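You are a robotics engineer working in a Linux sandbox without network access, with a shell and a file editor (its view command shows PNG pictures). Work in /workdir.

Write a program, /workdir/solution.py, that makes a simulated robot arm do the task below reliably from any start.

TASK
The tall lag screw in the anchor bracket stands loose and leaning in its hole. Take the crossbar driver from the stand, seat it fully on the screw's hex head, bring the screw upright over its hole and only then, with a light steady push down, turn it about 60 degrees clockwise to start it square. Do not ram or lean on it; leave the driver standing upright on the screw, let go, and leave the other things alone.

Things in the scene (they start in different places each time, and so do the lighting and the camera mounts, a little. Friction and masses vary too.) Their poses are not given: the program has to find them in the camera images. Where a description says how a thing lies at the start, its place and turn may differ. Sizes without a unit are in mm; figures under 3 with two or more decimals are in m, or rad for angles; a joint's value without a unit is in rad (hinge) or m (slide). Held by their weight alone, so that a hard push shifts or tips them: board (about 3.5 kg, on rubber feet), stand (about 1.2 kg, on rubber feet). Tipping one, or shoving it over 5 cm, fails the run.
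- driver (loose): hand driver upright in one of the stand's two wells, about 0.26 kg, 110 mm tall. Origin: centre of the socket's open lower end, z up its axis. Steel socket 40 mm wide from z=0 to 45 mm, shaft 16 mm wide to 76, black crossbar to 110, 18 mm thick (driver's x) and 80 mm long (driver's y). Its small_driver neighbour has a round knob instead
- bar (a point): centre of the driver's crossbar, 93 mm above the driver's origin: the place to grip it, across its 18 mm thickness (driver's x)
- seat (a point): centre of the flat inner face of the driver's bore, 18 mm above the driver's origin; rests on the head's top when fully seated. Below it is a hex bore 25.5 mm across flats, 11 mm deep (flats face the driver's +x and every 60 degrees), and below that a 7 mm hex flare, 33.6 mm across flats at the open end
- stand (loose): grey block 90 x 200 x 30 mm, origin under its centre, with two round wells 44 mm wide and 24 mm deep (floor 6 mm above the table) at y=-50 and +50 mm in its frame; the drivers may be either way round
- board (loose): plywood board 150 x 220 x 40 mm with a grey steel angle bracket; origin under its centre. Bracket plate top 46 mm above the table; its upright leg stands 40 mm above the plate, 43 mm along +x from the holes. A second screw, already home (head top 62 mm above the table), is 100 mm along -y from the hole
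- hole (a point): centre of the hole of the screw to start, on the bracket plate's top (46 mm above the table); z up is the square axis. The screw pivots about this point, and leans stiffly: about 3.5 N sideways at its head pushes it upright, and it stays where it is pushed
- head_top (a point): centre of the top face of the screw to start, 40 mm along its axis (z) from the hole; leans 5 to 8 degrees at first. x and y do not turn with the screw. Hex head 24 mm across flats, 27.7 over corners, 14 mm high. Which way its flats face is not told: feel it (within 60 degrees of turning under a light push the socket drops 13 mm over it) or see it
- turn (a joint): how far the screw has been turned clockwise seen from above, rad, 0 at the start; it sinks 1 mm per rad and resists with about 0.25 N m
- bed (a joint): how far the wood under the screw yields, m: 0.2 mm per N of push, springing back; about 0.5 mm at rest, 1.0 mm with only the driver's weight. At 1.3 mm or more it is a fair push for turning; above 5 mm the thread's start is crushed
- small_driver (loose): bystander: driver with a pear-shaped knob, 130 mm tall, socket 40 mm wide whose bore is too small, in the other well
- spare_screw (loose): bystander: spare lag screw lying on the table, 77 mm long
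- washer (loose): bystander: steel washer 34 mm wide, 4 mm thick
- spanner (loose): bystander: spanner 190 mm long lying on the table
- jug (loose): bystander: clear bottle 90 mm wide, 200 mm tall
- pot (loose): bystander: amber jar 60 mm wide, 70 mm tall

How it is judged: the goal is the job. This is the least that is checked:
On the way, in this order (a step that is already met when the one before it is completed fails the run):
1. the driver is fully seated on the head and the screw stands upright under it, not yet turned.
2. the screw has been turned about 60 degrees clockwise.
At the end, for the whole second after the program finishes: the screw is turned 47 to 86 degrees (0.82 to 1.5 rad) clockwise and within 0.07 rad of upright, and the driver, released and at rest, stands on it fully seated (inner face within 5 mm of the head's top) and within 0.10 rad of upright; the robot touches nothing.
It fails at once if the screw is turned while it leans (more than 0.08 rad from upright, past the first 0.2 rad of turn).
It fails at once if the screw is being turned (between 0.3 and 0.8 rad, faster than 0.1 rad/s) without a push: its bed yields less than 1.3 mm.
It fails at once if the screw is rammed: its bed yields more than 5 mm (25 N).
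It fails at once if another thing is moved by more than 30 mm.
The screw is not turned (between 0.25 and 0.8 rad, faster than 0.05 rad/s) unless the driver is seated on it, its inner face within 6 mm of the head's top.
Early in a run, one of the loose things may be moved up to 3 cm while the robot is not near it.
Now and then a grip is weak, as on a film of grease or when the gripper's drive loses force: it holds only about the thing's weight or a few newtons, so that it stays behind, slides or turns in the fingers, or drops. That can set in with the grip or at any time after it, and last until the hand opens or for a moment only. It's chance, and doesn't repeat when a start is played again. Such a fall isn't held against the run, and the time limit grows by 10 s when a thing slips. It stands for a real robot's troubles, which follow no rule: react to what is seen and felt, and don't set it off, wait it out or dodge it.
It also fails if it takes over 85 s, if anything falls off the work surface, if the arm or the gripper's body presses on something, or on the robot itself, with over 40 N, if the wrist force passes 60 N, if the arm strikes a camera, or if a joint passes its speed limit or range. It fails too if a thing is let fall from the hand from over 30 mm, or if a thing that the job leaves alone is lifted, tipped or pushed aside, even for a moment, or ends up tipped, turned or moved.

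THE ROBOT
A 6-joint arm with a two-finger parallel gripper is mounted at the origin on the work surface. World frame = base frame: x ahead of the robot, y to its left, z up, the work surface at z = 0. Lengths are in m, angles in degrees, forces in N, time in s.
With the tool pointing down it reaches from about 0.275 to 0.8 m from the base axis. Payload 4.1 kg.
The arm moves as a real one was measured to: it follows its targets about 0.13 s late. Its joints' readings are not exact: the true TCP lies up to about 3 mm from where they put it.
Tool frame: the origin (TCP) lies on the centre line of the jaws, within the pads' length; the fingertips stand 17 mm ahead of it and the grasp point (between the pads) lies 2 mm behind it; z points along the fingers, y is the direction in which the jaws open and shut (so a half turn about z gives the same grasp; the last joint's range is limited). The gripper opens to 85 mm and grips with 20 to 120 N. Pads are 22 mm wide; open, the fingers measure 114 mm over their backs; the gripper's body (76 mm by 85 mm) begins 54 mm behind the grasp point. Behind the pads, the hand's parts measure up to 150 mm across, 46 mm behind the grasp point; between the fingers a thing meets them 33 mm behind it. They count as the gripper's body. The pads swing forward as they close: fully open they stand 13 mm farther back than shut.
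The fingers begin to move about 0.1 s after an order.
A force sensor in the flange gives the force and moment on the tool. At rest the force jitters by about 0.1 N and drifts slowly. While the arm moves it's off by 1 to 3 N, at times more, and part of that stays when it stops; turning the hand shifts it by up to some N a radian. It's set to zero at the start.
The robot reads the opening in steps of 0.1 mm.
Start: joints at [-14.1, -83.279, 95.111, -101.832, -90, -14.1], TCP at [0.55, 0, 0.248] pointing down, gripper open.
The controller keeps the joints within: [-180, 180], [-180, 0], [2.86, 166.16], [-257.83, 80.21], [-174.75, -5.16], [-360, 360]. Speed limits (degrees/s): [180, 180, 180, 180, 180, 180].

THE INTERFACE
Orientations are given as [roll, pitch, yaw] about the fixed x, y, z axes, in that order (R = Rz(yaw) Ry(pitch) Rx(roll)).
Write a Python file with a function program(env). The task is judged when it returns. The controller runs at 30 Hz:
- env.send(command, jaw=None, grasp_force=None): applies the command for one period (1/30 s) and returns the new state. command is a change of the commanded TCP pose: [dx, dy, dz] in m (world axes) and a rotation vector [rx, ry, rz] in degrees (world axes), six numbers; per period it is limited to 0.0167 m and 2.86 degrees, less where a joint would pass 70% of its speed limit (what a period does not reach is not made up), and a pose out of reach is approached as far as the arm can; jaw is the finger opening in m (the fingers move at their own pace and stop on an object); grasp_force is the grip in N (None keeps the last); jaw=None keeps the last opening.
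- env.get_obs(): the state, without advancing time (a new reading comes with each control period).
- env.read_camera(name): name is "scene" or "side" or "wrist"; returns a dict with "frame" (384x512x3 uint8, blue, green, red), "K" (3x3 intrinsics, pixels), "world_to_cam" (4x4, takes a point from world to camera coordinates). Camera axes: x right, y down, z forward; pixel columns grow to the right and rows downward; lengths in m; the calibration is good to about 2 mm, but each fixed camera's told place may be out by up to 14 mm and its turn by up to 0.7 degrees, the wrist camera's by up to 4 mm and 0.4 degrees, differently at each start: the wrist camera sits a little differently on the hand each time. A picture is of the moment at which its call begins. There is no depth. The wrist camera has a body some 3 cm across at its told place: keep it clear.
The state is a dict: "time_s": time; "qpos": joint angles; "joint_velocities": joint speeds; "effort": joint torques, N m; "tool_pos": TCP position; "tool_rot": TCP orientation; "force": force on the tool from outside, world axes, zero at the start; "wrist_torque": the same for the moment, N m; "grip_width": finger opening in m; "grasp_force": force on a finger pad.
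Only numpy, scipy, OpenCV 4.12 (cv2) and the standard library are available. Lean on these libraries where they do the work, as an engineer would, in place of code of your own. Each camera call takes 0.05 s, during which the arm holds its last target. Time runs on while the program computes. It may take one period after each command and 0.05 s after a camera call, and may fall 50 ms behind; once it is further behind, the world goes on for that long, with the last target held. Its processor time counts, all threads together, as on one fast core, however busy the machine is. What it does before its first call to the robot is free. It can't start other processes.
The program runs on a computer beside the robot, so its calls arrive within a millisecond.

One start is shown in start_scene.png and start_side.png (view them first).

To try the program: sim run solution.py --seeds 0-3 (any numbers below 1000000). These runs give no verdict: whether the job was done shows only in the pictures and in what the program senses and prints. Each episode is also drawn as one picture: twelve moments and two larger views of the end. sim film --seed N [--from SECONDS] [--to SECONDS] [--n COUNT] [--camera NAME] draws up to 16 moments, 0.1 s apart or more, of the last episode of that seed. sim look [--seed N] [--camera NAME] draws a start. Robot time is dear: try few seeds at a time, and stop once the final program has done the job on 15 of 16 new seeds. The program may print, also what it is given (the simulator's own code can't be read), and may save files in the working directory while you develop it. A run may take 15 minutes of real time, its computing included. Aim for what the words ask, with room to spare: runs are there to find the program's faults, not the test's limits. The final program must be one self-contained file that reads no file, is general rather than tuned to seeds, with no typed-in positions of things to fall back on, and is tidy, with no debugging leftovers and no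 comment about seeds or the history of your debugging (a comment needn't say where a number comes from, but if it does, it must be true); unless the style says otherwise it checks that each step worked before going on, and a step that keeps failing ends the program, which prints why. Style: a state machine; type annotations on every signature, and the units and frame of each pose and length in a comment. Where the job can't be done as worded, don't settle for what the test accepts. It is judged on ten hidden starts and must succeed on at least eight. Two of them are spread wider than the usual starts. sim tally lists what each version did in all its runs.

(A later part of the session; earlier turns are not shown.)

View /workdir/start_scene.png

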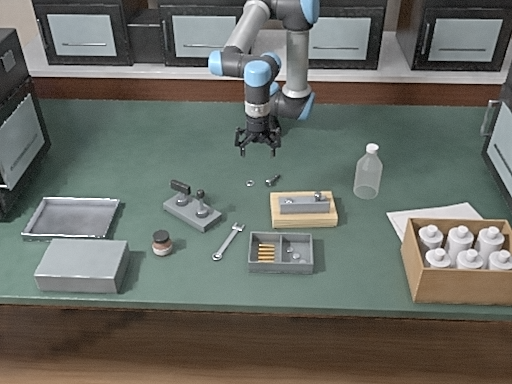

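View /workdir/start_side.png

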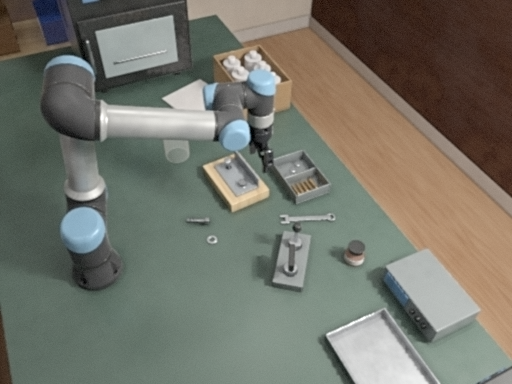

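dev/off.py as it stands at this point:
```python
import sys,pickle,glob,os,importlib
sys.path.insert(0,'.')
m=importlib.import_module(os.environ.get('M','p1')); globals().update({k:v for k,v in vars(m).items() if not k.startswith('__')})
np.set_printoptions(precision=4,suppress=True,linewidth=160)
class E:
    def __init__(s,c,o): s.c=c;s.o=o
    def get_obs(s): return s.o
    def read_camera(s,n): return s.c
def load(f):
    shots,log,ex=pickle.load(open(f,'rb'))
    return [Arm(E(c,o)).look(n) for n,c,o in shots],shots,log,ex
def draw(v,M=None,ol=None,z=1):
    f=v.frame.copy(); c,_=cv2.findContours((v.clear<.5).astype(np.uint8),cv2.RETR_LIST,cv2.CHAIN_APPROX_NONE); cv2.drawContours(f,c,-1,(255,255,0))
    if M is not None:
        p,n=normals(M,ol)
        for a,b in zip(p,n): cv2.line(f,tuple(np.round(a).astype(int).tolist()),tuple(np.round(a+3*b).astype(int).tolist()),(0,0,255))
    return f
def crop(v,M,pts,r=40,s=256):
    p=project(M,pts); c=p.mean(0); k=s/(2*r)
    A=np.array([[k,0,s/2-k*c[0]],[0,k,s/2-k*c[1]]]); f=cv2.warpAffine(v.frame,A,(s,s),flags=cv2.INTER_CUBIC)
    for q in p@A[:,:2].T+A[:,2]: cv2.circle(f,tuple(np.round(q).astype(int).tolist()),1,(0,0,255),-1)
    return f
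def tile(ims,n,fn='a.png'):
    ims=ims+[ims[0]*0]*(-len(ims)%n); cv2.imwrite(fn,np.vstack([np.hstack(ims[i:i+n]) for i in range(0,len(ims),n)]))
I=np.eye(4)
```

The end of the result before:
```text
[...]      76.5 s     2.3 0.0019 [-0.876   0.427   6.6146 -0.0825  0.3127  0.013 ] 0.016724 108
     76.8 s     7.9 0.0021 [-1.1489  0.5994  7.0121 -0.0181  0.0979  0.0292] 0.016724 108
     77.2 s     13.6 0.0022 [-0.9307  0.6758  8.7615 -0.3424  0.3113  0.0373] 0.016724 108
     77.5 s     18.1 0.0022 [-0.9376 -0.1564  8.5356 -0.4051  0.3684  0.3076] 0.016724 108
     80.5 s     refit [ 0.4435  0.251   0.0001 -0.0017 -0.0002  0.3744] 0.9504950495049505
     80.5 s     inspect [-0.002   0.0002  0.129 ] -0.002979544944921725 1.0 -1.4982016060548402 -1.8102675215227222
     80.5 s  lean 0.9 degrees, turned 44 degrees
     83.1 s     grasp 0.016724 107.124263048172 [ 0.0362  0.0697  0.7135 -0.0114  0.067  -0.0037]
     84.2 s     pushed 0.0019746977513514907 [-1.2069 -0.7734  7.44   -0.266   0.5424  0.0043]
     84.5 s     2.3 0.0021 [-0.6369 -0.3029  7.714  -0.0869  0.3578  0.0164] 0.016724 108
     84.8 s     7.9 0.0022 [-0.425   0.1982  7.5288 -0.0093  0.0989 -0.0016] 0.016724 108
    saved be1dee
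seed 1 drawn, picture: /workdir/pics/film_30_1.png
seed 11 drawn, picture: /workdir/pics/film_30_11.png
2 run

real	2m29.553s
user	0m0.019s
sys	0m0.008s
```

```bash
cd /workdir; cat > dev/o4.py <<'E'
from off import *
V,shots,log,ex=load('data/r_dfd365.pkl')
def show(a,b,k=1):
    for o in log[::k]:
        if a<o['time_s']<b: print(round(o['time_s'],2),(o['tool_pos']*1000).round(1),o['tool_rot'].round(1),o['force'].round(1),o['wrist_torque'].round(3),round(o['grip_width']*1000,1),round(o['grasp_force']))
show(22,24.6,3);print();show(32.9,33.7);print();show(36.7,38,2);print();show(44.7,45.3);print();show(74.5,77.6,4)
ims=[draw(v) for v,s in zip(V,shots) if 16<s[2]['time_s']<41]
tile(ims,3)
E
python3 dev/o4.py
```

View /workdir/a.png

View /workdir/pics/film_30_1.png

```text
22.06 [525.8 277.9 176.9] [177.9  -7.1  -6.7] [-0.4  0.2 -2.4] [0.125 0.278 0.003] 16.9 107
22.16 [526.  277.9 175.7] [177.9  -7.1  -6.7] [-0.3  0.5 -2.1] [0.111 0.277 0.004] 16.9 107
22.26 [526.1 277.8 174.5] [177.9  -7.1  -6.7] [ 0.2  0.5 -1.8] [ 0.119  0.276 -0.002] 16.9 107
22.36 [526.3 277.8 173.3] [177.9  -7.1  -6.7] [-0.5  0.2 -1.6] [0.118 0.275 0.007] 16.9 107
22.46 [526.4 277.7 172.1] [177.9  -7.1  -6.7] [-0.3 -0.2 -1.9] [0.128 0.277 0.001] 16.9 107
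22.56 [526.6 277.6 171. ] [177.9  -7.1  -6.7] [-0.2  0.1 -1.2] [0.13  0.264 0.008] 16.9 107
22.66 [526.7 277.6 169.8] [177.9  -7.1  -6.7] [-0.6  0.4 -1.4] [0.119 0.271 0.004] 16.9 107
22.76 [526.9 277.5 168.6] [177.9  -7.1  -6.7] [-0.1 -0.  -1.4] [0.117 0.272 0.003] 16.9 107
22.86 [527.  277.4 167.4] [177.9  -7.1  -6.7] [ 0.2  0.9 -1. ] [0.134 0.237 0.008] 16.9 107
22.96 [527.2 277.4 166.2] [177.9  -7.1  -6.7] [-0.3  1.2 -1.1] [0.142 0.233 0.01 ] 16.9 107
23.06 [527.3 277.3 165. ] [177.9  -7.1  -6.7] [-1.1  1.3 -1.6] [0.134 0.235 0.02 ] 16.9 107
23.16 [527.4 277.3 163.8] [177.9  -7.1  -6.7] [-0.3  0.1 -1.7] [ 0.138  0.24  -0.001] 16.9 107
23.26 [527.6 277.2 162.6] [177.9  -7.1  -6.7] [ 0.1  0.5 -2. ] [0.138 0.248 0.008] 16.9 107
23.36 [527.7 277.1 161.4] [177.9  -7.1  -6.7] [-0.8  0.4 -1.6] [0.125 0.246 0.008] 16.9 107
23.46 [527.9 277.1 160.3] [177.9  -7.1  -6.7] [-0.4  0.7 -1.8] [0.135 0.245 0.009] 16.9 107
23.56 [528.  277.  159.1] [177.9  -7.1  -6.7] [-0.7  0.9 -2.1] [0.13  0.254 0.014] 16.9 107
23.66 [528.2 277.  157.9] [177.9  -7.1  -6.7] [-0.5 -0.1 -2. ] [0.137 0.236 0.009] 16.9 107
23.76 [528.3 276.9 156.7] [177.9  -7.1  -6.7] [-0.3  0.2 -1.2] [ 0.088  0.302 -0.005] 16.9 107
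23.86 [528.5 276.9 155.7] [177.9  -7.2  -6.7] [-2.2  0.1  2.7] [ 0.006  0.649 -0.03 ] 16.9 108
23.96 [528.7 276.9 155.1] [177.9  -7.2  -6.7] [-2.3  0.3  4.4] [-0.044  0.831 -0.04 ] 16.9 108
24.06 [528.7 276.9 154.9] [177.9  -7.2  -6.7] [-3.4  0.3  5.3] [-0.078  0.955 -0.061] 16.9 108
24.16 [528.7 276.9 154.8] [177.9  -7.2  -6.7] [-3.8 -0.   6.2] [-0.081  0.991 -0.068] 16.9 108
24.26 [528.8 276.9 154.8] [177.9  -7.2  -6.7] [-3.3  0.4  6. ] [-0.056  0.905 -0.053] 16.9 108
24.36 [528.8 276.9 154.8] [177.9  -7.2  -6.7] [-3.2  0.3  6. ] [-0.056  0.907 -0.05 ] 16.9 108
24.51 [528.8 276.9 154.8] [177.9  -7.2  -6.7] [-3.2  0.6  6.1] [-0.063  0.916 -0.053] 16.9 108

32.91 [540.  273.6 157.6] [179.   -1.2  -8.1] [-1.6 -0.1  8.5] [-0.212  0.567  0.019] 16.7 108
32.94 [540.  273.6 157.6] [179.   -1.2  -8.5] [-1.9  0.2  8.8] [-0.226  0.597  0.026] 16.7 108
32.98 [540.  273.7 157.6] [179.   -1.2  -9. ] [-2.8 -0.3  8.8] [-0.237  0.647  0.021] 16.7 108
33.01 [540.  273.7 157.6] [179.   -1.2  -9.5] [-3.7 -0.1  8.6] [-0.231  0.715  0.014] 16.7 108
33.04 [540.  273.7 157.6] [179.   -1.2 -10. ] [-3.6 -0.2  8.1] [-0.231  0.764  0.024] 16.7 108
33.08 [540.  273.7 157.6] [179.   -1.2 -10.5] [-3.8 -0.8  8. ] [-0.222  0.844  0.021] 16.7 108
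33.11 [540.  273.7 157.5] [179.   -1.2 -11.1] [-3.6 -0.8  7.6] [-0.213  0.925  0.008] 16.7 108
33.14 [540.  273.7 157.5] [179.   -1.2 -11.6] [-3.8 -0.6  7.7] [-0.222  0.976  0.015] 16.7 108
33.17 [540.  273.8 157.5] [179.   -1.2 -12.2] [-3.7 -0.2  8.9] [-0.213  1.014  0.022] 16.7 108
33.21 [540.1 273.8 157.5] [179.   -1.2 -12.8] [-3.8 -0.7  8.7] [-0.205  1.075  0.015] 16.7 108
33.24 [540.1 273.8 157.5] [179.   -1.2 -13.3] [-4.1 -0.7  9.4] [-0.204  1.123  0.016] 16.7 108
33.27 [540.1 273.8 157.5] [179.   -1.2 -13.9] [-3.9 -0.8  8.8] [-0.195  1.175  0.009] 16.7 108
33.31 [540.1 273.8 157.5] [179.   -1.2 -14.5] [-3.7 -1.5  8.9] [-0.19   1.234  0.03 ] 16.7 108
33.34 [540.1 273.9 157.4] [179.   -1.2 -15. ] [-4.6 -0.9  8.7] [-0.175  1.252  0.03 ] 16.7 108
33.38 [540.1 273.9 157.4] [179.   -1.2 -15.6] [-4.9 -1.3  8. ] [-0.18   1.268  0.057] 16.7 108
33.41 [540.1 273.9 157.4] [179.   -1.2 -16.2] [-4.8 -0.6  7.7] [-0.177  1.282  0.089] 16.7 108
33.44 [540.1 273.9 157.4] [179.   -1.2 -16.8] [-4.8 -0.2  8.3] [-0.168  1.282  0.136] 16.7 108
33.48 [540.2 273.9 157.4] [179.   -1.2 -17.3] [-4.8 -0.5  7.9] [-0.175  1.289  0.169] 16.7 108
33.51 [540.2 274.  157.4] [179.   -1.2 -17.9] [-5.1 -0.4  8.9] [-0.175  1.282  0.213] 16.7 108
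33.54 [540.2 274.  157.4] [179.   -1.2 -18.5] [-5.5  0.2  9. ] [-0.18  1.28  0.21] 16.7 108
33.58 [540.2 274.  157.4] [179.   -1.2 -19. ] [-5.1 -0.6  8.7] [-0.177  1.285  0.203] 16.7 108
33.61 [540.2 274.  157.4] [179.   -1.2 -19.6] [-5.6 -0.5  8.9] [-0.178  1.276  0.214] 16.7 108
33.64 [540.3 274.  157.4] [179.   -1.2 -20.2] [-4.4 -1.   9.5] [-0.179  1.271  0.209] 16.7 108
33.67 [540.3 274.  157.4] [179.   -1.2 -20.8] [-4.3  0.2  8.8] [-0.164  1.287  0.21 ] 16.7 108

36.74 [542.7 274.2 156.8] [179.3  -1.2 -73.4] [-7.6  0.5  8.7] [0.133 1.004 0.265] 16.7 108
36.81 [542.8 274.2 156.8] [179.3  -1.2 -74.2] [-8.   0.5  7.9] [0.153 0.949 0.241] 16.7 108
36.88 [542.8 274.2 156.8] [179.3  -1.2 -74.9] [-8.1  0.5  8.7] [0.165 0.934 0.234] 16.7 108
36.94 [542.8 274.2 156.8] [179.3  -1.2 -75.4] [-8.1  0.8  8.9] [0.151 0.922 0.243] 16.7 108
37.01 [542.9 274.2 156.8] [179.3  -1.2 -75.7] [-7.8  0.3  9.1] [0.151 0.923 0.242] 16.7 108
37.08 [542.9 274.2 156.8] [179.3  -1.2 -75.9] [-7.5  0.4  9.2] [0.152 0.907 0.246] 16.7 108
37.14 [542.9 274.2 156.8] [179.3  -1.2 -76. ] [-7.4  0.7  8.7] [0.162 0.921 0.25 ] 16.7 108
37.21 [542.9 274.2 156.8] [179.3  -1.2 -76. ] [-7.3  0.6  8.4] [0.165 0.912 0.259] 16.7 108
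37.27 [542.9 274.2 156.8] [179.3  -1.2 -76. ] [-7.6  0.8  8.6] [0.157 0.901 0.246] 16.7 108
37.34 [542.9 274.2 156.9] [179.3  -1.2 -76. ] [-7.2  1.1  7.7] [0.183 0.844 0.25 ] 16.7 108
37.41 [542.8 274.1 157.3] [179.3  -1.2 -76. ] [-6.8  1.4  6.1] [0.208 0.761 0.251] 16.7 108
37.48 [542.8 274.1 157.7] [179.2  -1.2 -76. ] [-6.5  0.8  4.4] [0.234 0.638 0.249] 16.7 108
37.54 [542.7 274.1 157.9] [179.2  -1.2 -76. ] [-4.2 -0.1  0.6] [-0.078  0.03  -0.062] 20.3 0
37.61 [542.8 274.  157.8] [179.2  -1.2 -76. ] [-4.4  0.8 -0. ] [ 0.045  0.    -0.089] 30.0 0
37.67 [542.8 273.9 157.7] [179.2  -1.2 -76. ] [-4.5  0.7 -0.1] [ 0.047  0.009 -0.082] 40.0 0
37.74 [542.8 273.9 157.7] [179.2  -1.2 -76. ] [-4.6  0.2  0. ] [ 0.039  0.014 -0.081] 49.9 0
37.81 [542.8 273.9 157.7] [179.2  -1.2 -76. ] [-4.3  0.7  0.2] [ 0.034  0.006 -0.078] 59.8 0
37.88 [542.8 273.9 157.7] [179.2  -1.2 -76. ] [-4.8  0.2 -0.4] [ 0.032  0.012 -0.076] 69.3 0
37.94 [542.8 273.9 157.7] [179.2  -1.2 -76. ] [-4.7  0.6 -0. ] [ 0.046  0.004 -0.076] 78.3 0

44.71 [540.5 273.8 157.2] [-179.6   -1.5  -70. ] [-7.  -1.   8.5] [-0.43   0.833 -0.055] 16.7 108
44.74 [540.5 273.8 157.2] [-179.6   -1.5  -70.6] [-6.9 -0.8  8.8] [-0.452  0.888 -0.048] 16.7 108
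44.77 [540.5 273.8 157.2] [-179.6   -1.5  -71.2] [-7.  -1.1  8.9] [-0.483  0.943 -0.045] 16.7 108
44.81 [540.5 273.8 157.1] [-179.6   -1.5  -71.7] [-5.5 -0.9  9.8] [-0.486  0.953 -0.009] 16.7 108
44.84 [540.6 273.8 157.1] [-179.6   -1.5  -72.3] [-6.5 -1.4  9.7] [-0.502  0.958  0.026] 16.7 108
44.88 [540.6 273.8 157.1] [-179.6   -1.5  -72.8] [-7.  -2.1 10.2] [-0.521  0.955  0.047] 16.7 108
44.91 [540.6 273.8 157.1] [-179.6   -1.5  -73.4] [-6.9 -1.4 10.4] [-0.508  0.968  0.074] 16.7 108
44.94 [540.6 273.9 157.1] [-179.6   -1.5  -73.8] [-7.  -1.1 10.4] [-0.52   0.961  0.113] 16.7 108
44.98 [540.6 273.9 157.1] [-179.6   -1.5  -74.2] [-7.1 -1.7  9.3] [-0.518  0.957  0.138] 16.7 108
45.01 [540.7 273.9 157.1] [-179.6   -1.5  -74.6] [-6.9 -1.1  9.3] [-0.506  0.958  0.163] 16.7 108
45.04 [540.7 273.9 157.1] [-179.6   -1.5  -74.9] [-7.  -0.6  9.6] [-0.516  0.938  0.18 ] 16.7 108
45.08 [540.7 273.9 157.1] [-179.6   -1.5  -75.2] [-7.8 -0.7  9.4] [-0.486  0.912  0.196] 16.7 108
45.11 [540.7 273.9 157.1] [-179.6   -1.5  -75.4] [-7.4 -1.2  9.6] [-0.49   0.886  0.204] 16.7 108
45.14 [540.7 273.9 157.2] [-179.6   -1.5  -75.6] [-7.2 -0.8 10. ] [-0.502  0.882  0.233] 16.7 108
45.17 [540.7 273.9 157.2] [-179.6   -1.5  -75.8] [-7.8 -1.  10.5] [-0.504  0.878  0.228] 16.7 108
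45.21 [540.7 273.9 157.2] [-179.6   -1.5  -75.9] [-7.5 -0.9 10. ] [-0.499  0.891  0.24 ] 16.7 108
45.24 [540.7 273.9 157.2] [-179.6   -1.5  -75.9] [-8.  -0.6 10. ] [-0.503  0.881  0.235] 16.7 108
45.27 [540.7 273.9 157.2] [-179.6   -1.5  -76. ] [-7.5 -0.9 10.3] [-0.499  0.866  0.244] 16.7 108

74.58 [539.6 273.5 159.1] [-179.6   -1.6  -60.3] [-4.4 -0.3  1.7] [-0.068  0.216 -0.063] 16.7 107
74.71 [539.6 273.5 159.2] [-179.6   -1.6  -60.3] [-4.  -0.1  2. ] [-0.046  0.197 -0.068] 16.7 107
74.84 [539.6 273.5 159.1] [-179.6   -1.6  -60.3] [-4.  -0.   1.1] [-0.045  0.147 -0.056] 17.8 20
74.97 [539.6 273.5 159.1] [-179.6   -1.6  -60.3] [-3.7  0.2  0.8] [-0.039  0.132 -0.065] 17.9 11
75.11 [539.6 273.5 158.9] [-179.6   -1.6  -60.3] [-4.  -0.1  1.4] [-0.058  0.199 -0.062] 17.9 11
75.24 [539.6 273.5 158.5] [-179.6   -1.6  -60.3] [-3.6 -0.   1.5] [-0.053  0.197 -0.063] 17.9 11
75.38 [539.6 273.5 158. ] [-179.6   -1.6  -60.3] [-3.6  0.2  1.2] [-0.061  0.182 -0.056] 17.9 11
75.51 [539.6 273.5 157.5] [-179.6   -1.6  -60.3] [-3.9 -0.3  2.4] [-0.065  0.19  -0.06 ] 17.9 11
75.64 [539.6 273.5 157. ] [-179.6   -1.6  -60.3] [-3.2 -0.1  2.2] [-0.064  0.188 -0.063] 17.9 11
75.78 [539.6 273.5 156.5] [-179.6   -1.6  -60.3] [-3.8  0.6  2.2] [-0.058  0.187 -0.057] 17.9 11
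75.91 [539.6 273.5 156.1] [-179.6   -1.6  -60.3] [-3.2  0.1  2.2] [-0.066  0.167 -0.058] 17.9 11
76.04 [539.6 273.5 155.6] [-179.6   -1.6  -60.3] [-4.2 -0.3  1.5] [-0.049  0.196 -0.06 ] 17.9 11
76.17 [539.6 273.5 155.2] [-179.6   -1.6  -60.3] [-4.6 -0.2  1.9] [-0.051  0.181 -0.07 ] 17.9 11
76.31 [539.6 273.5 154.7] [-179.6   -1.6  -60.3] [-4.6 -0.6  0.9] [-0.045  0.179 -0.073] 17.9 11
76.44 [539.6 273.5 154.2] [-179.6   -1.6  -60.3] [-3.9 -1.   1.5] [-0.053  0.172 -0.064] 17.9 11
76.58 [539.6 273.5 153.7] [-179.6   -1.6  -60.3] [-3.7 -0.4  1.2] [-0.056  0.178 -0.062] 17.9 11
76.71 [539.6 273.5 153.2] [-179.6   -1.6  -60.3] [-3.5 -0.8  1.2] [-0.048  0.173 -0.059] 17.9 11
76.84 [539.6 273.5 152.6] [-179.6   -1.6  -60.3] [-3.7 -0.5  1.4] [-0.054  0.167 -0.062] 17.9 11
76.97 [539.6 273.5 152.1] [-179.6   -1.6  -60.3] [-3.8 -0.2  1.5] [-0.053  0.165 -0.066] 17.9 11
77.11 [539.6 273.5 151.7] [-179.6   -1.6  -60.3] [-4.3  0.   1.8] [-0.048  0.162 -0.072] 17.9 11
77.24 [539.6 273.5 151.2] [-179.6   -1.6  -60.3] [-4.1 -0.2  1.6] [-0.039  0.161 -0.068] 17.9 11
77.38 [539.6 273.5 150.7] [-179.6   -1.6  -60.3] [-4.1  0.4  1.9] [-0.051  0.16  -0.06 ] 17.9 11
77.51 [539.6 273.5 150.2] [-179.6   -1.6  -60.3] [-4.5 -0.2  1.5] [-0.046  0.157 -0.069] 17.9 11
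```

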